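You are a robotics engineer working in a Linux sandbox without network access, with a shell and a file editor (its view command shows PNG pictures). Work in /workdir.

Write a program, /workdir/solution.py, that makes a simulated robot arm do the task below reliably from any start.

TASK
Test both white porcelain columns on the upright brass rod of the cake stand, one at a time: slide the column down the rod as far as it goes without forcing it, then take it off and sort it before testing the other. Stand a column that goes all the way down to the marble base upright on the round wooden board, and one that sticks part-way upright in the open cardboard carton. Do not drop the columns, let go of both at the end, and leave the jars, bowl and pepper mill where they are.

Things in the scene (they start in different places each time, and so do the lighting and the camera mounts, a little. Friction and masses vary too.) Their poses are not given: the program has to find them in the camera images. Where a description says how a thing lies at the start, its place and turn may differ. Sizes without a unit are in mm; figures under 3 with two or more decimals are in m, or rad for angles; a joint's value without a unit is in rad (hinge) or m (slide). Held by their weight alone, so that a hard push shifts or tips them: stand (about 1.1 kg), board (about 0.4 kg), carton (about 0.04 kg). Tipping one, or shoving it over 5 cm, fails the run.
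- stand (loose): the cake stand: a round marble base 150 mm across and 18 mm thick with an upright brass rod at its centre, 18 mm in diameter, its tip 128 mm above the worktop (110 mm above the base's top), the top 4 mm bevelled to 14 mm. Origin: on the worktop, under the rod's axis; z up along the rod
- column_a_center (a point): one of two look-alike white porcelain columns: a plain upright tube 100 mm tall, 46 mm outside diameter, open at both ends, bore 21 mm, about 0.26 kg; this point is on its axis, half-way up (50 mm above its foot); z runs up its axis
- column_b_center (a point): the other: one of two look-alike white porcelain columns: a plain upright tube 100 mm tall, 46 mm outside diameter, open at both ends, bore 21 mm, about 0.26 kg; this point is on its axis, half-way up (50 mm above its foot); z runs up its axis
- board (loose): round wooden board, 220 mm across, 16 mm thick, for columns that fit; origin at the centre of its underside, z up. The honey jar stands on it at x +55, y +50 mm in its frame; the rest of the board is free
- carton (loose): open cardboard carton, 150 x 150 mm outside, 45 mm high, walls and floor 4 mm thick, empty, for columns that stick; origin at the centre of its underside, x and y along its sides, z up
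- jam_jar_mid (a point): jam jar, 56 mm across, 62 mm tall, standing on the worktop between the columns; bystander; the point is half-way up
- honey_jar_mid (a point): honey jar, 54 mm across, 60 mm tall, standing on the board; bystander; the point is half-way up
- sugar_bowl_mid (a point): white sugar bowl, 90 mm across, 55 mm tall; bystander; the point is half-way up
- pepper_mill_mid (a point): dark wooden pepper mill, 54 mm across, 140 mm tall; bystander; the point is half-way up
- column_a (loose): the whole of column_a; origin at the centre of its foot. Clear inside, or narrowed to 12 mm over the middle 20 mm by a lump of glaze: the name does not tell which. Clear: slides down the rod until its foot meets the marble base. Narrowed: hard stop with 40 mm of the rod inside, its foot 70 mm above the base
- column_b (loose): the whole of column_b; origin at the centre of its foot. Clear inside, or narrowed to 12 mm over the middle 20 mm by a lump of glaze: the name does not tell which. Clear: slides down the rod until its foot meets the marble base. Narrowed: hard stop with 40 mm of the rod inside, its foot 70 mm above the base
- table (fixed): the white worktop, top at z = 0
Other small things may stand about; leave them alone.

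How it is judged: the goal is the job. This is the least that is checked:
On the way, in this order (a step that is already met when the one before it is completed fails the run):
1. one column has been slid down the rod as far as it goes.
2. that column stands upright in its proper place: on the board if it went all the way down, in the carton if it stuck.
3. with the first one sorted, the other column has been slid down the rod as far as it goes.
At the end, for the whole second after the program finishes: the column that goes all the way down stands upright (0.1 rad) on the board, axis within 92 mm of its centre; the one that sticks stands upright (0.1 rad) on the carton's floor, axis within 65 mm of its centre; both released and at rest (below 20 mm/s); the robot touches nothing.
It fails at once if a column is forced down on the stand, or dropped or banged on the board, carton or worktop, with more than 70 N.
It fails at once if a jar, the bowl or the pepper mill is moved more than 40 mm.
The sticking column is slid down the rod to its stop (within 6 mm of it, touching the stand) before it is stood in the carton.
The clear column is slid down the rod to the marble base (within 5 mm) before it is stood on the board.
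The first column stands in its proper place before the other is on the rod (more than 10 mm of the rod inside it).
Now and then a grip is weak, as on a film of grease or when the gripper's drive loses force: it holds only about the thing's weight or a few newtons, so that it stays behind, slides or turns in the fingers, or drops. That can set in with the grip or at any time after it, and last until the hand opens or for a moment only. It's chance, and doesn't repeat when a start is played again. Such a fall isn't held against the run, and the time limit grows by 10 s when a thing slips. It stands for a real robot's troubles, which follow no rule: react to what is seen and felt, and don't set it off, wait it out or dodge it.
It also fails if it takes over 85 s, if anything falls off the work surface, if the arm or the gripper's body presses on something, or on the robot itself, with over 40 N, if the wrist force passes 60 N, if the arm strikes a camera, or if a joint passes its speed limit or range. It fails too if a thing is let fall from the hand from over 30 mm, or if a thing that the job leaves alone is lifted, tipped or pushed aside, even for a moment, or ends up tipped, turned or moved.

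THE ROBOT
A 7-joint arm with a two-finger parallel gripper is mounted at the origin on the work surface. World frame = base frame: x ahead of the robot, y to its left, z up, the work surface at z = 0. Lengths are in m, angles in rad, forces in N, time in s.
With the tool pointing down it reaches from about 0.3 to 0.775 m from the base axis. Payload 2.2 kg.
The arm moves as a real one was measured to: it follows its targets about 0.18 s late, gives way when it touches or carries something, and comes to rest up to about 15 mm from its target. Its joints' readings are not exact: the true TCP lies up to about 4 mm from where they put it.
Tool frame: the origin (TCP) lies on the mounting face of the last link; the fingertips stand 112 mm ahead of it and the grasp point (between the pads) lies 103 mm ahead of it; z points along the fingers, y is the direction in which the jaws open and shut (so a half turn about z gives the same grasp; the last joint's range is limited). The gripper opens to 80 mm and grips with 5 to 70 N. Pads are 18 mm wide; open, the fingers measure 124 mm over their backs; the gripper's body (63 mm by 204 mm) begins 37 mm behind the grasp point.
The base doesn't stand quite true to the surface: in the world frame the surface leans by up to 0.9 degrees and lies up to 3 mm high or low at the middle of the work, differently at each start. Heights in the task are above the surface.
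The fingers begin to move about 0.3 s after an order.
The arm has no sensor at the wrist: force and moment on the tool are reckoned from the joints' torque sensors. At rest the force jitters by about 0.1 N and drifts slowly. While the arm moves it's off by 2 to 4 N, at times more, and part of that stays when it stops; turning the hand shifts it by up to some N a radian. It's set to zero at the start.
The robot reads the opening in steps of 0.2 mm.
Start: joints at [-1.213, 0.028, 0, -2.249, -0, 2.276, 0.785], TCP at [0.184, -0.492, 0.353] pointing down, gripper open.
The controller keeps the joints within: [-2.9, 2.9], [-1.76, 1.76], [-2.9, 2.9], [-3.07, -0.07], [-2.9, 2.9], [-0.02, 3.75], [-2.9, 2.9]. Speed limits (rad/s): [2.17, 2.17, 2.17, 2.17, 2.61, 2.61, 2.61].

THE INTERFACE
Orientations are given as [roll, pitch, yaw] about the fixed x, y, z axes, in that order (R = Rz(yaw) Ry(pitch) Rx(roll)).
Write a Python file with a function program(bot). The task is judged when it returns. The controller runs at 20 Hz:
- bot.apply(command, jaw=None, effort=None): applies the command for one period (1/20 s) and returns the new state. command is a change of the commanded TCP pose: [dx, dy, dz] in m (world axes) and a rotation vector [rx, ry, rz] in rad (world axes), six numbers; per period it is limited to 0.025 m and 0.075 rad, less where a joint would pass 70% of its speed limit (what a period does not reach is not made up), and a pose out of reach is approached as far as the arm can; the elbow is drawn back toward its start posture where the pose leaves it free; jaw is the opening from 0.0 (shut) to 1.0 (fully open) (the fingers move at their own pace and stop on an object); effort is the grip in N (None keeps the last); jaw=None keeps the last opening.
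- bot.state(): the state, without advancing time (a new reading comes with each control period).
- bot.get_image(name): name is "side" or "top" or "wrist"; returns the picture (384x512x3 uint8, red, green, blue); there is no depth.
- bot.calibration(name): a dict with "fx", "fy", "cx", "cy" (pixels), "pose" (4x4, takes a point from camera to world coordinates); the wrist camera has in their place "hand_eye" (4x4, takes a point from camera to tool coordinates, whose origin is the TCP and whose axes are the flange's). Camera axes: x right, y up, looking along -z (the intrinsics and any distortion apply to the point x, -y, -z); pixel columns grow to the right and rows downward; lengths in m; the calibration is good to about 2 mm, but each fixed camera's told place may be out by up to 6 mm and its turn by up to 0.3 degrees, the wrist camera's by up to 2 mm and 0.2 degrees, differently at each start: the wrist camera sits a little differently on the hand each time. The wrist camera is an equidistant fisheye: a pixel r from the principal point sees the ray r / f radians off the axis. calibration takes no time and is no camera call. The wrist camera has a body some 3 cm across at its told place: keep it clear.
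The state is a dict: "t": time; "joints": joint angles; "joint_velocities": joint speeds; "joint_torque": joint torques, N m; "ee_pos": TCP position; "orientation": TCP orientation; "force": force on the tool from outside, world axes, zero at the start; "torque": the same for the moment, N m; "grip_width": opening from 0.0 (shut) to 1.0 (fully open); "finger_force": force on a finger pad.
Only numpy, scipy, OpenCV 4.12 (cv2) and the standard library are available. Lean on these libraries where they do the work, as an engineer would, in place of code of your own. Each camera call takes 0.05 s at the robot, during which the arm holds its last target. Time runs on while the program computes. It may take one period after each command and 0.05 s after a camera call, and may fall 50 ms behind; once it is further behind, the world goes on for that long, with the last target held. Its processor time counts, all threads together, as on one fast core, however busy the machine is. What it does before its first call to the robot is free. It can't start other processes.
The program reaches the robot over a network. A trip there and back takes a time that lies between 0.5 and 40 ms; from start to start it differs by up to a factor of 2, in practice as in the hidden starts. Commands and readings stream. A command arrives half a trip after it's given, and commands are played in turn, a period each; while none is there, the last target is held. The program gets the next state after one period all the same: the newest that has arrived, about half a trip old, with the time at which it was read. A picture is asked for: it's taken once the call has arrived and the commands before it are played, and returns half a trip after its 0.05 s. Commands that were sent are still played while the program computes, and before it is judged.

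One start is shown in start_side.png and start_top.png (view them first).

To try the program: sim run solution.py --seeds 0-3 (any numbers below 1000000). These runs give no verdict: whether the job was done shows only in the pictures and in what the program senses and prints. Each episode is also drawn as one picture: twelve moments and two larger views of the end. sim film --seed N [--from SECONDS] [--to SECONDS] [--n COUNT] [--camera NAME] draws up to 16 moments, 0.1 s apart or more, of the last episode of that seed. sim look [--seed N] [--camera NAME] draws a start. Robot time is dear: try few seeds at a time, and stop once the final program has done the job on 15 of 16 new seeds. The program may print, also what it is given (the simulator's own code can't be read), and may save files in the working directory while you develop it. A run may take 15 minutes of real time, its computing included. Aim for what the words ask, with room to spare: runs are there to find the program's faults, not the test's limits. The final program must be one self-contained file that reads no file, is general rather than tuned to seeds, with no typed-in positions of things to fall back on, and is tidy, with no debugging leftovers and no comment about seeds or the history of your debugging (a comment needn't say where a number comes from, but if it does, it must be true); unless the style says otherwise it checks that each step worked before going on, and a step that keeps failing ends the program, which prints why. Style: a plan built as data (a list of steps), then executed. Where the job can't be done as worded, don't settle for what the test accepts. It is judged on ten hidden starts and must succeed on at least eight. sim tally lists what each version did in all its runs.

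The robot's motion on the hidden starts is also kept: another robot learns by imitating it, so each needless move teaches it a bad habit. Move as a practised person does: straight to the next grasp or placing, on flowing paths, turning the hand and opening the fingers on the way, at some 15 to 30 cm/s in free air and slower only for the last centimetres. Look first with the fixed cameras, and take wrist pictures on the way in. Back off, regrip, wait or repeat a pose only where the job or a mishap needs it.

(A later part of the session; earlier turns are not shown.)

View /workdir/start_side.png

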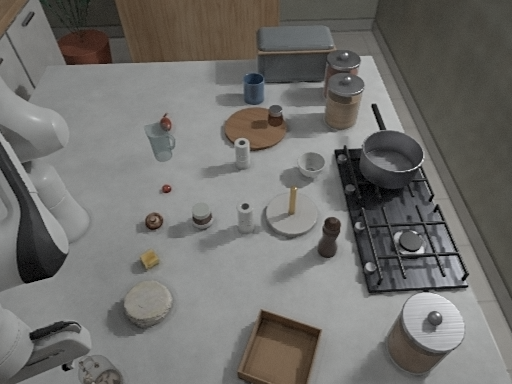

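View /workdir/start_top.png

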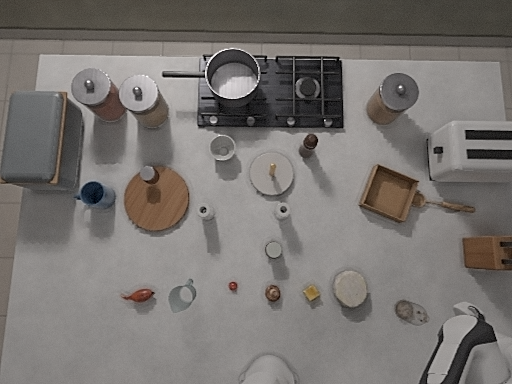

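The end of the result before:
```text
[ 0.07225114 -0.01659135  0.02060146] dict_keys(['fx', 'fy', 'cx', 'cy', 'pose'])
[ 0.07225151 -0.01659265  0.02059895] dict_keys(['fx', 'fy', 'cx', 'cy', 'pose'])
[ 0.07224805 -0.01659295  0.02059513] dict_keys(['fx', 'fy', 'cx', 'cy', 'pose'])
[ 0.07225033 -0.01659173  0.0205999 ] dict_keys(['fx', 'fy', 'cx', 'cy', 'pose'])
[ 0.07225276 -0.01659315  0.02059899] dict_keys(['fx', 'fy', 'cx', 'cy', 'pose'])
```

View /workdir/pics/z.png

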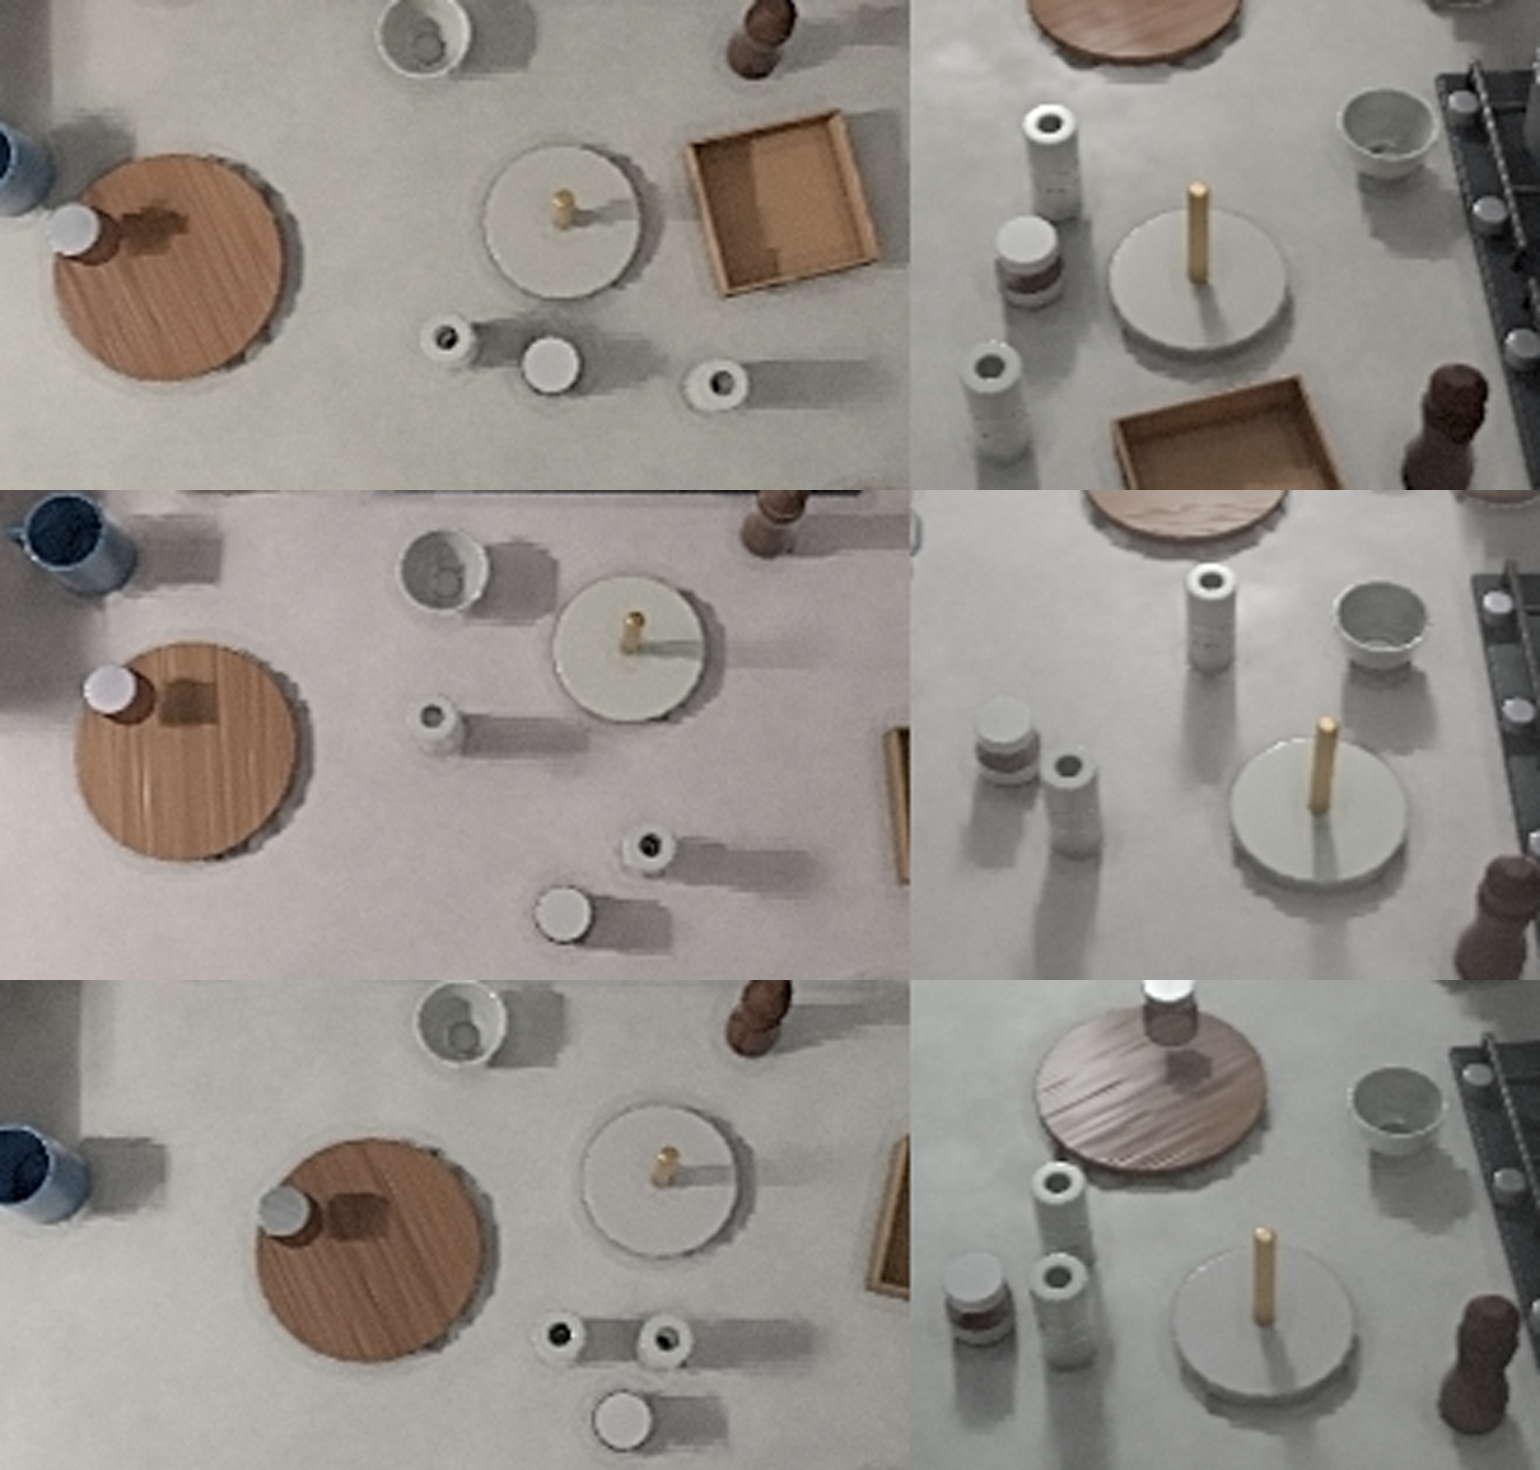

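```bash
cd /workdir; cat > p_fixed.py <<'E'
import cv2
import numpy as np
from scipy.optimize import least_squares
from scipy.spatial.transform import Rotation

COLUMN_H, COLUMN_R, BORE_R = 0.100, 0.023, 0.0105
BASE_R, BASE_H, ROD_R, ROD_TIP = 0.075, 0.018, 0.009, 0.128
BOARD_R, BOARD_H = 0.110, 0.016
HONEY_R, HONEY_H, HONEY_OFFSET = 0.027, 0.060, float(np.hypot(0.055, 0.050))
CARTON_W, CARTON_H, CARTON_FLOOR = 0.150, 0.045, 0.004
MILL_R, MILL_H = 0.027, 0.140

class Failure(Exception):
    """A step did not work."""

class View:
    """A picture together with the camera that took it."""

    def __init__(self, image, calibration, pose):
        self.rgb = image.astype(np.float32)
        self.gray = cv2.cvtColor(self.rgb, cv2.COLOR_RGB2GRAY)
        self.focal = np.array([calibration["fx"], calibration["fy"]])
        self.centre = np.array([calibration["cx"], calibration["cy"]])
        self.fisheye = "hand_eye" in calibration
        self.pose = np.asarray(pose)

    def project(self, points):
        p = (np.asarray(points) - self.pose[:3, 3]) @ self.pose[:3, :3] * [1, -1, -1]
        if self.fisheye:
            r = np.hypot(p[..., 0], p[..., 1]) + 1e-12
            scale = np.arctan2(r, p[..., 2]) / r
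        else:
            scale = 1 / p[..., 2]
        return p[..., :2] * scale[..., None] * self.focal + self.centre

    def warmth(self):
        """How much redder than blue each pixel is, with the worktop taken as neutral."""
        rgb = self.rgb / np.median(self.rgb[100:300:4, 100:400:4].reshape(-1, 3), axis=0)
        return (rgb[..., 0] - rgb[..., 2]) / (rgb[..., 0] + rgb[..., 2] + 0.1)

class Grid:
    """A horizontal raster onto which pictures are rectified; rows run along x."""

    def __init__(self, low, high, step):
        self.low, self.step = np.asarray(low, float), step
        self.shape = tuple(np.round((np.asarray(high) - self.low) / step).astype(int) + 1)
        self.xy = self.low + step * np.moveaxis(np.indices(self.shape), 0, -1)

    def rectify(self, view, image, z):
        if view.fisheye:
            pixels = view.project(np.dstack([self.xy, np.full(self.shape, z)]))
            return cv2.remap(image, pixels.astype(np.float32), None, cv2.INTER_LINEAR)
        cells = np.float32([[0, 0], [100, 0], [100, 100], [0, 100]])
        pixels = view.project(np.c_[self.low + self.step * cells[:, ::-1], np.full(4, z)])
        warp = cv2.getPerspectiveTransform(cells, pixels.astype(np.float32))
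        return cv2.warpPerspective(image, warp, self.shape[::-1], flags=cv2.INTER_LINEAR | cv2.WARP_INVERSE_MAP)

    def offsets(self, reach):
        n = int(np.ceil(reach / self.step))
        return np.mgrid[-n:n + 1, -n:n + 1] * self.step

    def ring(self, outer, inner=-1.0):
        r = np.hypot(*self.offsets(outer))
        return ((r <= outer) & (r > inner)).astype(np.uint8)

    def distance(self, xy):
        return np.hypot(self.xy[..., 0] - xy[0], self.xy[..., 1] - xy[1])

    def peak(self, score):
        cell = np.unravel_index(np.argmax(score), self.shape)
        return self.xy[cell].copy(), float(score[cell])

def mean_over(image, mask):
    return cv2.filter2D(image, -1, mask.astype(np.float32) / mask.sum())

WORKTOP = Grid((0.20, -0.62), (0.90, 0.62), 0.0025)

def bore_score(grid, view, z):
    """High where a dark, colourless spot lies in a bright ring at height z."""
    gray = grid.rectify(view, view.gray, z)
    spot = mean_over(gray, grid.ring(0.008))
    rim = cv2.erode(mean_over(gray, grid.ring(0.003)), grid.ring(0.0185, 0.0155))
    return np.clip((rim - spot) / (rim + 10), 0, None)

def find_bores(top, side, z):
    g = WORKTOP
    score = np.sqrt(bore_score(g, top, z) * cv2.dilate(bore_score(g, side, z), g.ring(0.022)))
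    score *= mean_over(g.rectify(top, top.warmth(), z), g.ring(0.012)) < 0.08
    out=[]
    for _ in range(3):
        xy, s = g.peak(score); out.append((xy,s))
        score[g.distance(xy) < 0.04] = 0
    return out

def find_stand(top, side):
    g = WORKTOP
    def thin(view):
        w=cv2.GaussianBlur(view.warmth(),(0,0),1)
        return cv2.morphologyEx(w, cv2.MORPH_TOPHAT, np.ones((1, 15), np.uint8))
    ts,tt=thin(side),thin(top)
    s = np.min([g.rectify(side, ts, z) for z in (0.03, 0.05, 0.07, 0.09)], axis=0)
    t = np.mean([g.rectify(top, tt, z) for z in (0.03, 0.07, 0.11)], axis=0)
    return g.peak(np.sqrt(t * cv2.dilate(s, g.ring(0.02))))

def find_board(top):
    g = WORKTOP
    wood = np.clip((top.warmth() - 0.06) / 0.08, 0, 1)
    flat = g.rectify(top, wood, BOARD_H)
    board, s = g.peak(mean_over(flat, g.ring(BOARD_R, 0.085)) - mean_over(flat, g.ring(BOARD_R + 0.015, BOARD_R)))
    lid = 1 - g.rectify(top, wood, BOARD_H + HONEY_H)
    disc = np.zeros_like(wood)
    a=np.linspace(0,2*np.pi,48)
    cv2.fillPoly(disc,[np.round(top.project(np.c_[board+0.104*np.c_[np.cos(a),np.sin(a)],np.full(48,BOARD_H)])).astype(np.int32)],1)
    lid = g.rectify(top, disc*(1-wood), BOARD_H + HONEY_H)
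    honey, hs = g.peak(mean_over(lid, g.ring(HONEY_R)) * (abs(g.distance(board) - HONEY_OFFSET) < 0.004))
    return (board,s),(honey,hs)

def find_carton(top, board):
    g = WORKTOP
    wood = np.clip((top.warmth() - 0.06) / 0.08, 0, 1)
    flat = g.rectify(top, wood, 0.7*CARTON_H) * (g.distance(board) > BOARD_R + 0.01)
    rough,_ = g.peak(mean_over(flat, g.ring(0.075)) - mean_over(flat, g.ring(0.13, 0.11)))
    g = Grid(rough - 0.15, rough + 0.15, 0.0025)
    flat = g.rectify(top, wood, 0.7*CARTON_H)
    x, y = g.offsets(0.13)
    fits=[]
    for a in np.arange(0, np.pi / 2, np.pi / 24):
        r = np.maximum(abs(x * np.cos(a) + y * np.sin(a)), abs(y * np.cos(a) - x * np.sin(a))) - CARTON_W / 2
        fits.append(g.peak(mean_over(flat, r < 0) - mean_over(flat, (r > 0) & (r < 0.015))))
    return max(fits, key=lambda f: f[1])

def find_mill(top, side, board, carton):
    g = WORKTOP
    score = 1
    for view in (top, side):
        level = view.gray / np.median(view.gray[100:300:4, 100:400:4])
        f = np.clip((cv2.blur(view.warmth(),(3,3)) - 0.02) / 0.06, 0, 1) * np.clip((0.75 - level) / 0.2, 0, 1)
        score = score * mean_over(np.mean([g.rectify(view, f, z) for z in (0.02, 0.045, 0.07, 0.095, 0.12)], axis=0), g.ring(0.02))
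    score[(g.distance(board) < BOARD_R) | (g.distance(carton) < CARTON_W / 2+0.015)] = 0
    return g.peak(score)
E
cat > t_fixed.py <<'E'
from p_fixed import *
import pickle,time
ims=[]
for i in range(16):
    d=pickle.load(open(f'data/s{i}.pkl','rb'))
    t0=time.process_time()
    top,side=[View(d[n],d['cal_'+n],d['cal_'+n]['pose']) for n in('top','side')]
    b=find_bores(top,side,0.1); s=find_stand(top,side); bo,h=find_board(top); c=find_carton(top,bo[0]); m=find_mill(top,side,bo[0],c[0])
    L=[(b[0],.1),(b[1],.1),(b[2],.1),(s,.128),(bo,.016),(h,.076),(c,.045),(m,.14)]
    print(i,'%.2fs'%(time.process_time()-t0),' | '.join('%.3f %.3f (%.2f)'%(*p[0],p[1]) for p,_ in L))
    im=d['top'][:,:,::-1].copy()
    for k,(p,z) in enumerate(L):
        if k!=2: cv2.circle(im,tuple(np.round(top.project([*p[0],z])).astype(int)),2,(0,255,0) if k>1 else (0,0,255),-1)
    ims.append(im[100:300,80:440])
cv2.imwrite('pics/z.png',np.vstack([np.hstack(ims[r*4:r*4+4]) for r in range(4)]))
E
python3 t_fixed.py
```

View /workdir/pics/z.png

```text
0 0.15s 0.475 0.125 (0.60) | 0.432 -0.115 (0.53) | 0.828 0.167 (0.16) | 0.600 0.020 (0.17) | 0.552 0.398 (0.79) | 0.580 0.468 (0.40) | 0.607 -0.187 (0.78) | 0.758 -0.167 (0.96)
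1 0.13s 0.443 -0.030 (0.60) | 0.475 0.195 (0.55) | 0.900 -0.420 (0.15) | 0.593 0.047 (0.17) | 0.640 0.260 (0.83) | 0.708 0.295 (0.51) | 0.515 -0.287 (0.77) | 0.780 -0.110 (0.75)
2 0.13s 0.438 0.095 (0.58) | 0.490 -0.110 (0.53) | 0.865 0.093 (0.24) | 0.685 -0.017 (0.17) | 0.500 0.405 (0.79) | 0.573 0.430 (0.61) | 0.470 -0.375 (0.75) | 0.775 -0.150 (0.90)
3 0.14s 0.502 0.108 (0.61) | 0.427 -0.170 (0.48) | 0.860 0.093 (0.15) | 0.593 -0.005 (0.17) | 0.588 0.312 (0.83) | 0.617 0.382 (0.52) | 0.560 -0.337 (0.74) | 0.740 -0.085 (0.90)
4 0.13s 0.460 -0.035 (0.60) | 0.575 0.165 (0.50) | 0.850 0.135 (0.05) | 0.667 -0.022 (0.15) | 0.552 0.415 (0.83) | 0.600 0.470 (0.49) | 0.510 -0.350 (0.80) | 0.788 -0.162 (0.66)
5 0.13s 0.383 -0.235 (0.58) | 0.355 0.273 (0.47) | 0.900 0.428 (0.07) | 0.520 -0.075 (0.17) | 0.578 0.365 (0.82) | 0.633 0.418 (0.50) | 0.680 -0.205 (0.74) | 0.665 -0.075 (0.95)
6 0.13s 0.443 0.022 (0.59) | 0.393 -0.165 (0.56) | 0.823 -0.088 (0.10) | 0.635 0.005 (0.14) | 0.548 0.420 (0.81) | 0.617 0.440 (0.61) | 0.580 -0.212 (0.87) | 0.790 -0.140 (0.82)
7 0.13s 0.455 0.045 (0.67) | 0.453 -0.047 (0.54) | 0.823 0.167 (0.18) | 0.620 -0.050 (0.14) | 0.540 0.233 (0.84) | 0.565 0.305 (0.62) | 0.570 -0.332 (0.74) | 0.768 -0.135 (0.86)
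8 0.13s 0.473 0.185 (0.57) | 0.473 -0.162 (0.42) | 0.823 0.162 (0.21) | 0.580 0.098 (0.15) | 0.528 0.382 (0.83) | 0.598 0.402 (0.71) | 0.657 -0.207 (0.75) | 0.782 -0.152 (0.96)
9 0.13s 0.552 0.133 (0.53) | 0.412 -0.182 (0.42) | 0.828 0.095 (0.15) | 0.483 0.013 (0.14) | 0.570 0.395 (0.78) | 0.633 0.430 (0.55) | 0.575 -0.340 (0.68) | 0.752 -0.078 (0.78)
10 0.13s 0.485 0.045 (0.56) | 0.375 -0.207 (0.50) | 0.855 0.135 (0.10) | 0.675 0.005 (0.15) | 0.548 0.195 (0.82) | 0.600 0.248 (0.74) | 0.522 -0.212 (0.87) | 0.745 -0.125 (0.34)
11 0.13s 0.420 0.243 (0.50) | 0.390 -0.182 (0.43) | 0.840 0.140 (0.25) | 0.548 -0.010 (0.14) | 0.625 0.307 (0.82) | 0.675 0.360 (0.46) | 0.547 -0.220 (0.79) | 0.865 0.375 (0.54)
12 0.14s 0.538 0.248 (0.57) | 0.492 -0.160 (0.48) | 0.615 0.565 (0.05) | 0.565 -0.037 (0.17) | 0.535 0.415 (0.83) | 0.565 0.483 (0.48) | 0.460 -0.393 (0.72) | 0.760 -0.110 (0.76)
13 0.14s 0.502 0.080 (0.58) | 0.573 -0.015 (0.52) | 0.608 0.520 (0.05) | 0.725 0.062 (0.16) | 0.630 0.325 (0.77) | 0.680 0.375 (0.57) | 0.525 -0.405 (0.70) | 0.775 -0.112 (0.83)
14 0.13s 0.400 -0.203 (0.54) | 0.440 0.200 (0.54) | 0.820 0.155 (0.13) | 0.502 -0.025 (0.18) | 0.520 0.435 (0.80) | 0.583 0.473 (0.52) | 0.535 -0.265 (0.80) | 0.772 -0.090 (0.77)
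15 0.13s 0.492 0.105 (0.57) | 0.522 -0.098 (0.45) | 0.818 -0.035 (0.06) | 0.657 -0.130 (0.17) | 0.603 0.243 (0.80) | 0.640 0.305 (0.65) | 0.608 -0.365 (0.73) | 0.718 0.003 (0.91)
```

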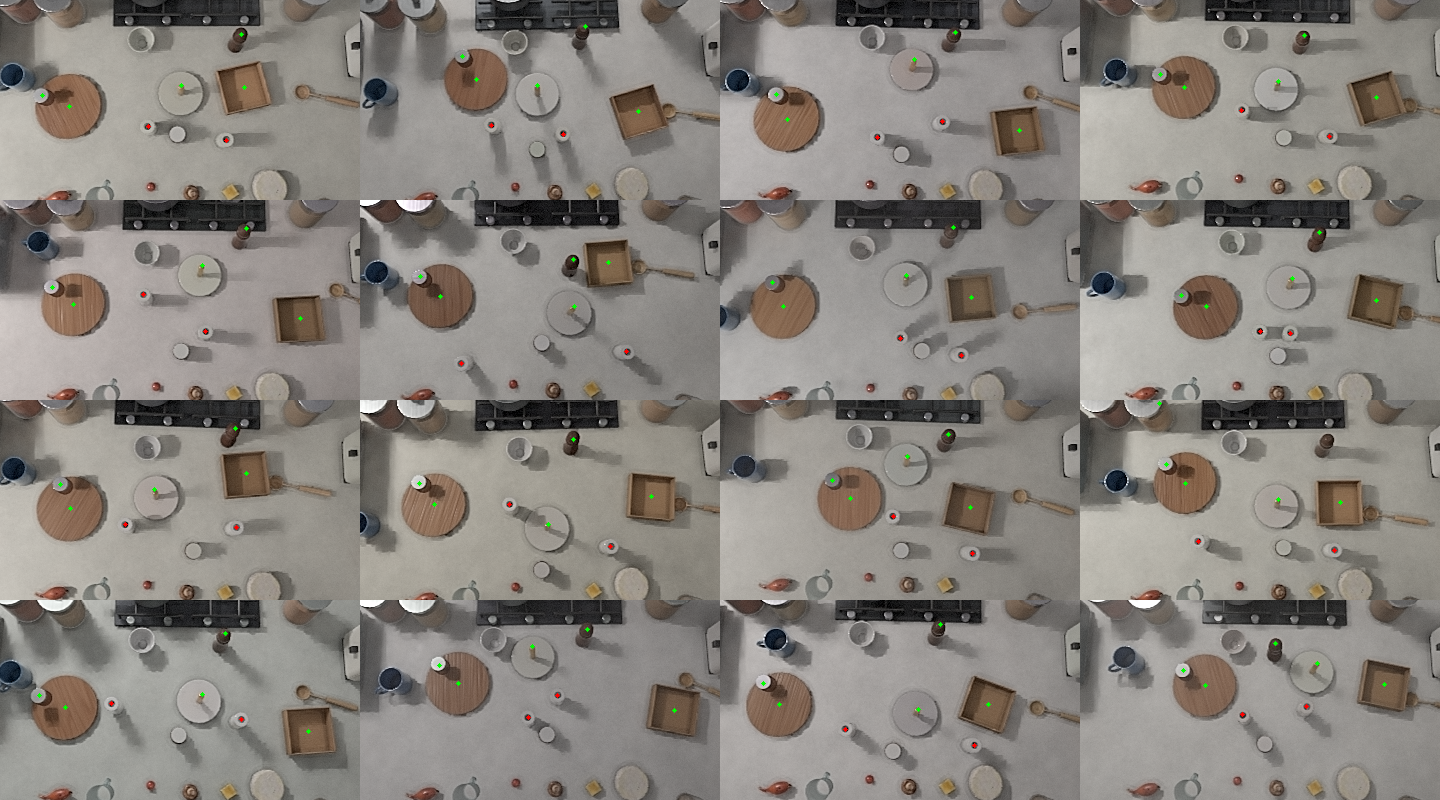

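```bash
cd /workdir; (cat p_fixed.py; cat <<'E'
import pickle
def program(bot):
    top,side=[View(bot.get_image(n),bot.calibration(n),bot.calibration(n)['pose']) for n in('top','side')]
    b=find_bores(top,side,0.1)[:2]; rod=find_stand(top,side)[0]
    col=min((x[0] for x in b),key=lambda p:p[1])
    s=bot.state(); log=[]; pics=[]
    C={'p':s['ee_pos'].copy(),'R':Rotation.from_euler('xyz',s['orientation'])}
    def step(p,R,**k):
        s=bot.apply(np.r_[p-C['p'],(R*C['R'].inv()).as_rotvec()],**k); C['p']=p.copy();C['R']=R
        log.append(dict(s,cmd=p.copy(),cmdR=R.as_matrix()))
    def pic():
        a=bot.state(); im=bot.get_image('wrist'); pics.append((im,a,bot.state(),len(log)))
    def go(p,yaw,T,every=0,**k):
        p0=C['p'].copy();R0=C['R'];dv=(Rotation.from_euler('xyz',[np.pi,0,yaw])*R0.inv()).as_rotvec();n=int(T*20)
        for i in range(1,n+1):
            u=i/n;u=u*u*(3-2*u)
            step(p0+u*(np.array(p)-p0),Rotation.from_rotvec(u*dv)*R0,**k)
            if every and i%every==0: pic()
    def hold(T,**k):
        for i in range(int(T*20)): step(C['p'],C['R'],**k)
    def servo(p,T):
        for i in range(int(T*20)): step(C['p']+0.12*(np.array(p)-bot.state()['ee_pos']),C['R'])
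    go([*col,0.28],0,2.2,6); hold(1); pic(); servo([*col,0.28],1.5); pic()
    go(C['p']-[0,0,0.093],0,1.0,4); hold(.4); servo([*col,0.187],1); pic()
    hold(1.2,jaw=0,effort=40); pic()
    go(C['p']+[0,0,0.15],0,1.0); hold(.6); pic()
    go([rod[0]-0.04,rod[1],0.345],0,1.5,5); hold(.6); pic()
    go([rod[0],rod[1],0.345],0,1,5); hold(.6); pic()
    for dv in ([.01,0,0],[-.01,0,0],[0,.01,0],[0,-.01,0]): go(C['p']+dv,0,1); hold(.3)
    pickle.dump(dict(log=log,pics=pics,cal=bot.calibration('wrist'),col=col,rod=rod),open('data/e1.pkl','wb'))
E
) > e1.py; sim run e1.py --seeds 0; python3 - <<'E'
import pickle,numpy as np,cv2
from scipy.spatial.transform import Rotation as R
np.set_printoptions(precision=1,suppress=True,linewidth=200)
d=pickle.load(open('data/e1.pkl','rb'))
for i,s in enumerate(d['log']):
    if i%3==0: print(i,'%.3f'%s['t'],s['cmd']*1e3,(s['ee_pos']-s['cmd'])*1e3,(R.from_euler('xyz',s['orientation'])*R.from_matrix(s['cmdR']).inv()).as_rotvec()*1e3,s['force'],'%.1f %.1f'%(s['grip_width']*80,s['finger_force']))
for im,a,b,k in d['pics']: print(k,'%.3f %.3f %.3f'%(a['t'],b['t'],d['log'][k]['t']))
ims=[p[0][:,:,::-1] for p in d['pics']]
sel=[ims[i] for i in (4,6,8,11,14,15,16,20,23)]
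cv2.imwrite('pics/z.png',np.vstack([np.hstack(sel[r*3:r*3+3]) for r in range(3)]))
E
python3 -c "import matplotlib"
```

View /workdir/pics/z.png

```text
seed 0: ran (23.08 s, 0.05 s of it while the program computed)
  peaks (forces smoothed over 0.04 s; joint_speed as a share of its limit): {'wrist_N': 3.79, 'joint_speed': 0.3}
seed 0 drawn, picture: /workdir/pics/film_17_0.png
1 run
0 0.217 [ 184.3 -491.3  354.1] [-0.4 -0.6  0.1] [-0.   0.  -1.9] [-0.  0.  0.] 80.0 0.0
3 0.367 [ 189.8 -483.1  352.5] [-5.7 -8.8  1.7] [ -0.1  -0.  -28.1] [-0.3 -0.2 -0. ] 80.0 0.0
6 0.608 [ 200.8 -466.3  349.2] [ -7.7 -20.3   2.7] [  5.    1.8 -62.3] [-0.2 -0.6 -0.6] 80.0 0.0
9 0.758 [ 216.6 -442.4  344.5] [-14.2 -36.5   3.7] [  13.     5.7 -114.5] [-1.1 -0.6 -1. ] 80.0 0.0
12 1.000 [ 236.2 -412.6  338.6] [ -9.5 -36.3   2.1] [  18.1   11.  -107.8] [ 0.2  0.9 -1.2] 80.0 0.0
15 1.150 [ 258.7 -378.6  331.9] [-17.9 -50.    5.9] [  15.7   13.7 -159.9] [-1.3 -0.6 -0.7] 80.0 0.0
18 1.392 [ 283.  -341.8  324.7] [-10.9 -41.2   3.9] [  11.6   21.5 -124.7] [-1.6  1.9 -2.2] 80.0 0.0
21 1.542 [ 308.2 -303.5  317.1] [-19.7 -53.2   6.8] [   5.7   25.5 -173.4] [-3.5 -0.6 -0.1] 80.0 0.0
24 1.792 [ 333.5 -265.1  309.6] [ -9.6 -37.2   3.7] [   3.7   24.9 -121.3] [-2.   1.6 -1.6] 80.0 0.0
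27 1.942 [ 357.8 -228.3  302.3] [-18.7 -48.    6.4] [  -0.3   25.2 -166.5] [-3.1 -0.3 -0.9] 80.0 0.0
30 2.192 [ 380.2 -194.3  295.6] [-10.5 -30.    6.1] [  -6.4   20.4 -110.2] [-3.3  0.7 -1.1] 80.0 0.0
33 2.342 [ 399.8 -164.6  289.8] [-17.9 -35.8   9.9] [ -11.2   17.7 -139.3] [-5.3 -0.9 -1.5] 80.0 0.0
36 2.583 [ 415.6 -140.6  285. ] [-13.1 -19.4   8.4] [-13.5  10.5 -91.1] [-3.3 -0.4 -0.6] 80.0 0.0
39 2.733 [ 426.7 -123.8  281.7] [-16.5 -18.1   7. ] [-11.2   9.1 -96.6] [-5.  -2.  -1.7] 80.0 0.0
42 2.975 [ 432.1 -115.6  280.1] [-10.7  -4.4   3.5] [ -5.    5.1 -55. ] [-4.2 -0.8 -0.6] 80.0 0.0
45 3.125 [ 432.5 -115.   280. ] [-6.7  1.7  2.1] [ -1.6   4.9 -38.4] [-3.7 -1.4 -1.7] 80.0 0.0
48 3.275 [ 432.5 -115.   280. ] [-4.9  3.9  1.6] [  0.2   4.8 -31.3] [-4.  -1.8 -0.9] 80.0 0.0
51 3.425 [ 432.5 -115.   280. ] [-4.6  3.8  1.7] [  1.2   4.4 -30.1] [-4.3 -2.2 -1. ] 80.0 0.0
54 3.575 [ 432.5 -115.   280. ] [-4.7  3.4  1.8] [  2.    3.9 -30.2] [-4.7 -1.8 -0.9] 80.0 0.0
57 3.725 [ 432.5 -115.   280. ] [-4.7  3.3  1.8] [  2.5   3.7 -29.8] [-4.9 -1.9 -1. ] 80.0 0.0
60 3.875 [ 432.5 -115.   280. ] [-4.7  3.4  1.8] [  2.9   3.6 -29.3] [-4.7 -2.  -0.9] 80.0 0.0
63 4.025 [ 432.5 -115.   280. ] [-4.7  3.4  1.8] [  3.2   3.5 -28.6] [-4.8 -1.8 -0.9] 80.0 0.0
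66 4.267 [ 434.2 -116.2  279.4] [-6.3  4.6  2.4] [  3.7   3.5 -28. ] [-4.7 -1.7 -0.9] 80.0 0.0
69 4.417 [ 435.8 -117.4  278.7] [-7.4  5.2  3. ] [  3.5   3.3 -27.3] [-5.  -1.5 -1.3] 80.0 0.0
72 4.567 [ 437.1 -118.3  278.1] [-7.4  5.   3.2] [  3.7   3.  -27. ] [-4.8 -1.7 -0.9] 80.0 0.0
75 4.717 [ 438.  -118.7  277.7] [-6.8  4.3  2.9] [  4.1   3.  -26.9] [-5.3 -1.5 -0.6] 80.0 0.0
78 4.867 [ 438.3 -118.8  277.6] [-5.8  3.6  2.3] [  4.8   3.3 -26.7] [-5.5 -1.9 -0.8] 80.0 0.0
81 5.017 [ 438.2 -118.7  277.7] [-5.   3.2  1.7] [  5.4   3.7 -26.3] [-5.7 -1.7 -1.1] 80.0 0.0
84 5.167 [ 437.9 -118.5  277.9] [-4.5  3.   1.4] [  5.8   3.7 -26. ] [-5.8 -2.1 -0.9] 80.0 0.0
87 5.317 [ 437.6 -118.3  278.2] [-4.   3.   1.2] [  6.1   3.5 -25.7] [-5.8 -1.9 -0.9] 80.0 0.0
90 5.467 [ 437.2 -118.2  278.4] [-3.7  3.   1. ] [  6.3   3.5 -25.5] [-5.7 -1.8 -0.8] 80.0 0.0
93 5.617 [ 436.8 -118.1  278.6] [-3.3  2.9  0.8] [  6.6   3.4 -25.4] [-5.8 -1.9 -0.8] 80.0 0.0
96 5.867 [ 436.8 -118.1  273. ] [-3.2  3.   6.4] [  6.9   3.2 -25.4] [-5.6 -1.8 -0.8] 80.0 0.0
99 6.117 [ 436.8 -118.1  258.5] [-2.6  2.7 16.9] [  6.7   2.5 -23.4] [-5.5 -1.1 -1.5] 80.0 0.0
102 6.358 [ 436.8 -118.1  239.1] [-1.   1.9 22.2] [  7.1   1.1 -19. ] [-4.6 -1.3 -0.7] 80.0 0.0
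105 6.508 [ 436.8 -118.1  218.4] [-0.4  1.3 29.9] [  9.1   3.8 -16.3] [-5.8 -1.6  0.3] 80.0 0.0
108 6.750 [ 436.8 -118.1  200.1] [-0.   0.6 24. ] [10.9  4.8 -9.7] [-5.6 -0.5 -0.4] 80.0 0.0
111 6.992 [ 436.8 -118.1  188.2] [-0.8  0.4 14.9] [11.7  4.5 -3.7] [-6.3 -0.8 -0.9] 80.0 0.0
114 7.242 [ 436.8 -118.1  185.6] [-1.9  0.6  4.2] [12.6  5.4 -1.3] [-5.4 -0.4 -1.1] 80.0 0.0
117 7.392 [ 436.8 -118.1  185.6] [-2.2  0.8  1.6] [12.8  5.8 -1. ] [-5.5 -1.2 -0.8] 80.0 0.0
120 7.542 [ 436.8 -118.1  185.6] [-2.1  0.9  1.6] [12.   5.4 -0.7] [-5.2 -1.  -0.8] 80.0 0.0
123 7.692 [ 436.3 -117.6  185.6] [-1.6  0.4  1.6] [11.2  5.4 -0.3] [-4.9 -1.  -0.8] 80.0 0.0
126 7.842 [ 435.5 -116.8  185.5] [-0.8 -0.3  1.7] [10.6  5.7  0.2] [-5.  -1.2 -0.8] 80.0 0.0
129 7.992 [ 434.7 -116.1  185.5] [ 0.1 -0.6  1.7] [9.9 5.9 1.5] [-5.1 -1.4 -0.9] 80.0 0.0
132 8.142 [ 433.8 -115.6  185.4] [ 1.1 -0.6  1.7] [9.4 6.2 2.7] [-4.9 -1.1 -0.6] 80.0 0.0
135 8.292 [ 432.9 -115.2  185.4] [ 2.1 -0.6  1.7] [8.8 6.4 3.7] [-5.  -1.2 -0.7] 80.0 0.0
138 8.442 [ 432.  -114.9  185.3] [ 3.1 -0.7  1.7] [8.2 6.6 4.3] [-5.3 -1.3 -0.5] 80.0 0.0
141 8.592 [ 431.1 -114.7  185.3] [ 4.  -1.   1.7] [7.6 6.8 4.6] [-5.1 -1.3 -0.6] 80.0 0.0
144 8.842 [ 431.1 -114.7  185.3] [ 4.  -0.9  1.7] [6.9 7.  4.8] [-5.1 -1.3 -0.5] 80.0 0.0
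147 8.992 [ 431.1 -114.7  185.3] [ 4.  -1.   1.7] [6.6 7.1 4.9] [-5.2 -1.3 -0.4] 80.0 0.0
150 9.142 [ 431.1 -114.7  185.3] [ 4.  -0.9  1.7] [6.2 7.3 5. ] [-5.2 -1.3 -0.4] 73.1 0.0
153 9.292 [ 431.1 -114.7  185.3] [ 4.  -1.   1.7] [5.7 7.4 5.1] [-5.1 -1.5 -0.5] 58.7 0.0
156 9.442 [ 431.1 -114.7  185.3] [ 4.  -1.1  1.7] [5.1 7.3 5.1] [-5.4 -1.5 -0.9] 45.2 42.9
159 9.592 [ 431.1 -114.7  185.3] [ 4.  -1.   1.7] [4.8 7.4 5.3] [-5.4 -1.6  0.1] 45.2 42.9
162 9.742 [ 431.1 -114.7  185.3] [ 4.  -1.   1.7] [4.4 7.4 5.5] [-5.8 -1.7  0.6] 45.2 42.9
165 9.892 [ 431.1 -114.7  185.3] [ 4.  -0.9  1.7] [4.  7.5 5.9] [-5.8 -1.9  1.1] 45.2 42.9
168 10.133 [ 431.1 -114.7  194.4] [ 4.  -0.8 -7.4] [3.6 7.5 6.1] [-5.8 -1.8  1.7] 45.2 42.9
171 10.283 [ 431.1 -114.7  217.7] [  4.1  -0.8 -30.5] [3.3 7.1 6.5] [-5.3 -1.8 -3.3] 45.2 42.9
174 10.433 [ 431.1 -114.7  249.1] [  4.7  -1.1 -55. ] [2.1 7.7 6.4] [-5.3 -1.6 -5. ] 45.2 43.0
177 10.583 [ 431.1 -114.7  282.5] [  5.6  -1.8 -65. ] [-1.7 10.3  6.5] [-5.4 -1.5 -3.9] 45.2 43.0
180 10.733 [ 431.1 -114.7  311.9] [  5.8  -2.  -59.3] [-8.4  9.7  6.9] [-5.6 -1.9 -2.7] 45.2 43.0
183 10.883 [ 431.1 -114.7  331.1] [  4.8  -1.6 -42.8] [-14.4   7.2   5.8] [-5.9 -1.1 -1.5] 45.2 43.0
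186 11.033 [ 431.1 -114.7  335.3] [  2.8  -0.9 -19.9] [-18.    4.6   4.4] [-5.2 -1.7 -3.3] 45.2 43.0
189 11.183 [ 431.1 -114.7  335.3] [ 0.9 -0.1 -7.4] [-19.6   2.6   3.8] [-6.3 -2.2 -4. ] 45.2 42.9
192 11.333 [ 431.1 -114.7  335.3] [ 0.4  0.  -6.3] [-19.2   4.3   3.8] [-6.6 -2.4 -4.7] 45.2 43.0
195 11.483 [ 431.1 -114.7  335.3] [ 0.3 -0.1 -6.4] [-18.8   4.9   3.5] [-6.7 -2.2 -5.1] 45.2 43.0
198 11.725 [ 431.5 -114.2  335.3] [-0.2 -0.5 -6.4] [-18.5   5.    3.5] [-6.6 -2.2 -4.8] 45.2 43.0
201 11.875 [ 437.4 -108.1  335.8] [-5.9 -6.4 -6.8] [-18.4   4.9   3.9] [-6.5 -2.5 -4.9] 45.2 42.9
204 12.117 [448.9 -96.1 336.7] [-15.1 -12.4  -6.7] [-16.7   1.8  14.5] [-5.7 -2.2 -4.2] 45.2 43.0
207 12.267 [464.5 -79.8 337.8] [-26.7 -22.8  -5.9] [-16.6  -2.4  17.2] [-7.7 -2.5 -4.5] 45.2 42.9
210 12.517 [482.7 -60.7 339.2] [-27.7 -21.2  -4.5] [-17.3  -6.4  21.2] [-5.1 -1.5 -3.6] 45.2 42.9
213 12.767 [502.  -40.6 340.6] [-25.1 -18.1  -4. ] [-15.9  -8.5  20.4] [-4.5 -0.2 -2.7] 45.2 43.0
216 12.917 [520.7 -21.  342. ] [-31.7 -24.6  -5.2] [-13.5  -7.9  20.8] [-5.7 -3.1 -3.1] 45.2 42.9
219 13.158 [537.4  -3.6 343.3] [-25.3 -18.   -4.2] [-7.5 -9.5 18.7] [-4.3 -1.  -2.4] 45.2 43.0
222 13.308 [550.5  10.  344.3] [-27.3 -20.3  -5. ] [-3.6 -8.2 17. ] [-6.7 -3.7 -3.5] 45.2 42.9
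225 13.550 [558.4  18.3 344.9] [-17.4 -10.5  -4.5] [ 3.  -7.5 15.1] [-7.2 -0.7 -2.9] 45.2 43.0
228 13.792 [560.  20. 345.] [-8.7 -3.2 -4.6] [ 6.8 -5.4 12.8] [-5.5 -2.  -3.2] 45.2 43.0
231 13.942 [560.  20. 345.] [-6.  -1.  -4.9] [ 7.8 -4.3 12.5] [-6.4 -1.6 -2.9] 45.2 43.0
234 14.092 [560.  20. 345.] [-5.4 -0.8 -4.9] [ 8.  -3.7 12.4] [-6.4 -1.6 -2.9] 45.2 42.9
237 14.242 [560.  20. 345.] [-5.3 -0.7 -4.8] [ 7.7 -3.6 12.5] [-6.4 -1.5 -2.6] 45.2 42.9
240 14.492 [560.3  20.  345. ] [-5.6 -0.7 -4.8] [ 6.6 -3.6 12.5] [-6.4 -1.6 -2.8] 45.2 42.9
243 14.642 [564.2  20.  345. ] [-9.4 -0.7 -4.8] [ 6.1 -3.6 12.6] [-6.6 -1.8 -2.9] 45.2 42.9
246 14.892 [571.3  20.  345. ] [-13.   -0.6  -4. ] [ 6.1 -4.9 12.3] [-6.  -1.8 -2.5] 45.2 43.0
249 15.042 [580.  20. 345.] [-18.2  -0.7  -4. ] [ 6.6 -4.9 12.1] [-6.8 -1.7 -2.9] 45.2 42.9
252 15.283 [588.7  20.  345. ] [-17.2  -0.7  -3.9] [ 8.1 -5.4 11.5] [-6.4 -2.4 -2.4] 45.2 42.9
255 15.525 [595.8  20.  345. ] [-13.9  -0.7  -4. ] [ 9.5 -5.2 10.8] [-6.7 -2.9 -3.2] 45.2 43.0
258 15.675 [599.7  20.  345. ] [-12.6  -0.7  -4.4] [10.2 -4.5 10.4] [-5.3 -2.5 -3.4] 45.2 42.9
261 15.917 [600.  20. 345.] [-6.9 -0.6 -4.7] [10.3 -3.9 10.2] [-5.8 -1.5 -3.4] 45.2 43.0
264 16.067 [600.  20. 345.] [-5.7 -0.6 -4.9] [ 9.9 -3.3 10.1] [-5.8 -1.4 -3.4] 45.2 42.9
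267 16.217 [600.  20. 345.] [-5.4 -0.6 -4.8] [ 9.2 -3.2 10.1] [-6.  -1.2 -3.2] 45.2 42.9
270 16.367 [600.  20. 345.] [-5.4 -0.5 -4.8] [ 8.4 -3.1 10.2] [-6.1 -1.3 -3.1] 45.2 42.9
273 16.617 [600.3  20.  345. ] [-5.6 -0.5 -4.8] [ 7.2 -3.1 10.2] [-6.  -1.2 -3.2] 45.2 42.9
276 16.767 [601.6  20.  345. ] [-6.9 -0.5 -4.8] [ 6.8 -3.1 10.2] [-6.1 -1.2 -3.5] 45.2 42.9
279 16.917 [603.5  20.  345. ] [-8.3 -0.5 -4.5] [ 6.3 -3.5 10.1] [-5.8 -1.4 -3.3] 45.2 42.9
282 17.067 [605.7  20.  345. ] [-9.2 -0.5 -4.4] [ 5.8 -3.6 10. ] [-5.8 -1.5 -3.1] 45.2 42.9
285 17.217 [607.8  20.  345. ] [-9.3 -0.6 -4.3] [ 5.5 -3.8  9.9] [-5.9 -1.4 -3.1] 45.2 42.9
288 17.367 [609.4  20.  345. ] [-8.7 -0.6 -4.4] [ 5.1 -3.9  9.8] [-5.8 -2.1 -3.4] 45.2 42.9
291 17.517 [610.  20. 345.] [-7.4 -0.6 -4.5] [ 4.8 -3.7  9.6] [-6.1 -3.  -3.8] 45.2 42.9
294 17.667 [610.  20. 345.] [-6.1 -0.5 -4.7] [ 4.4 -3.5  9.6] [-6.6 -3.1 -4.3] 45.2 43.0
297 17.817 [610.  20. 345.] [-5.6 -0.6 -4.8] [ 3.9 -3.3  9.5] [-6.9 -2.6 -4.1] 45.2 42.9
300 17.967 [609.4  20.  345. ] [-4.8 -0.5 -4.7] [ 3.5 -3.3  9.6] [-6.7 -2.6 -4.2] 45.2 42.9
303 18.117 [607.8  20.  345. ] [-3.3 -0.5 -4.8] [ 3.  -3.2  9.6] [-6.4 -2.4 -4.2] 45.2 42.9
306 18.267 [605.7  20.  345. ] [-1.2 -0.5 -4.8] [ 2.5 -2.9  9.5] [-6.6 -2.4 -4.3] 45.2 42.9
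309 18.417 [603.5  20.  345. ] [ 1.  -0.4 -4.9] [ 2.1 -2.4  9.8] [-6.5 -2.7 -4.2] 45.2 42.9
312 18.567 [601.6  20.  345. ] [ 2.9 -0.3 -4.9] [ 1.8 -2.   9.8] [-6.4 -2.7 -3.9] 45.2 42.9
315 18.717 [600.3  20.  345. ] [ 4.1 -0.2 -4.9] [ 1.4 -1.5 10. ] [-6.6 -2.7 -4. ] 45.2 42.9
318 18.867 [600.  20. 345.] [ 4.3 -0.3 -5. ] [ 1.  -1.2 10. ] [-6.4 -2.7 -4. ] 45.2 42.9
321 19.017 [600.  20. 345.] [ 4.3 -0.2 -5. ] [ 0.7 -1.  10. ] [-6.3 -2.9 -4.2] 45.2 42.9
324 19.167 [600.   20.1 345. ] [ 4.3 -0.3 -5. ] [ 0.3 -1.  10. ] [-6.1 -2.6 -4.1] 45.2 42.9
327 19.317 [600.  21. 345.] [ 4.3 -1.2 -5. ] [ 0.1 -1.  10.1] [-6.3 -2.8 -4.2] 45.2 42.9
330 19.467 [600.   22.8 345. ] [ 4.3 -2.5 -5. ] [-0.1 -1.  10.8] [-6.3 -2.8 -4.1] 45.2 42.9
333 19.617 [600.  25. 345.] [ 4.3 -3.4 -5. ] [-0.2 -1.  13. ] [-5.4 -2.3 -3.7] 45.2 42.9
336 19.767 [600.   27.2 345. ] [ 4.2 -3.5 -5. ] [-0.2 -1.  15.5] [-5.5 -2.3 -3.3] 45.2 42.9
339 19.917 [600.  29. 345.] [ 4.1 -3.1 -5. ] [-0.2 -1.1 16.4] [-5.4 -2.5 -3.1] 45.2 43.0
342 20.067 [600.   29.9 345. ] [ 4. -2. -5.] [-0.2 -1.  16.7] [-5.3 -1.9 -3. ] 45.2 43.0
345 20.217 [600.  30. 345.] [ 3.9 -0.6 -5. ] [-0.2 -1.  16.7] [-5.6 -1.8 -2.9] 45.2 43.0
348 20.367 [600.  30. 345.] [ 3.9 -0.2 -5. ] [-0.3 -1.  16.6] [-5.5 -2.  -2.8] 45.2 42.9
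351 20.517 [600.   29.7 345. ] [ 3.9 -0.1 -5. ] [-0.7 -1.1 16.4] [-5.3 -2.  -3.1] 45.2 42.9
354 20.667 [600.   28.4 345. ] [ 3.9  0.9 -5. ] [-0.9 -1.  15.9] [-5.  -1.7 -3.2] 45.2 42.9
357 20.817 [600.   26.5 345. ] [ 4.   2.2 -5. ] [-1.3 -1.  14.8] [-5.2 -1.6 -2.8] 45.2 42.9
360 20.967 [600.   24.3 345. ] [ 4.1  2.9 -5. ] [-2.  -1.1 12.3] [-5.3 -1.5 -3.2] 45.2 42.9
363 21.117 [600.   22.2 345. ] [ 4.1  3.2 -5. ] [-2.8 -1.1  9.3] [-5.6 -1.2 -3.1] 45.2 43.0
366 21.267 [600.   20.6 345. ] [ 4.2  3.  -5.1] [-3.6 -1.1  6.3] [-5.4 -1.1 -2.4] 45.2 42.9
369 21.417 [600.  20. 345.] [ 4.3  2.1 -5.1] [-4.2 -1.1  3.9] [-5.5 -0.6 -2.1] 45.2 43.0
372 21.567 [600.  20. 345.] [ 4.3  1.3 -5.1] [-4.6 -1.   2.5] [-5.3 -0.3 -2.9] 45.2 42.9
375 21.717 [600.  20. 345.] [ 4.3  1.1 -5.1] [-4.7 -1.   2.3] [-5.3 -0.4 -2.9] 45.2 43.0
6 0.467 0.558 0.608
12 0.858 0.950 1.000
18 1.250 1.342 1.392
24 1.642 1.742 1.792
30 2.042 2.142 2.192
36 2.442 2.533 2.583
42 2.833 2.925 2.975
64 4.025 4.117 4.167
94 5.617 5.717 5.767
98 5.917 6.017 6.067
102 6.217 6.308 6.358
106 6.508 6.600 6.650
110 6.800 6.892 6.942
114 7.092 7.192 7.242
142 8.592 8.692 8.742
166 9.892 9.983 10.033
198 11.583 11.675 11.725
203 11.925 12.017 12.067
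208 12.267 12.367 12.417
213 12.617 12.717 12.767
218 12.967 13.058 13.108
223 13.308 13.400 13.450
228 13.650 13.742 13.792
240 14.342 14.442 14.492
245 14.692 14.792 14.842
250 15.042 15.133 15.183
255 15.383 15.475 15.525
260 15.725 15.817 15.867
272 16.417 16.517 16.567
Traceback (most recent call last):
  File "<string>", line 1, in <module>
    import matplotlib
ModuleNotFoundError: No module named 'matplotlib'
```

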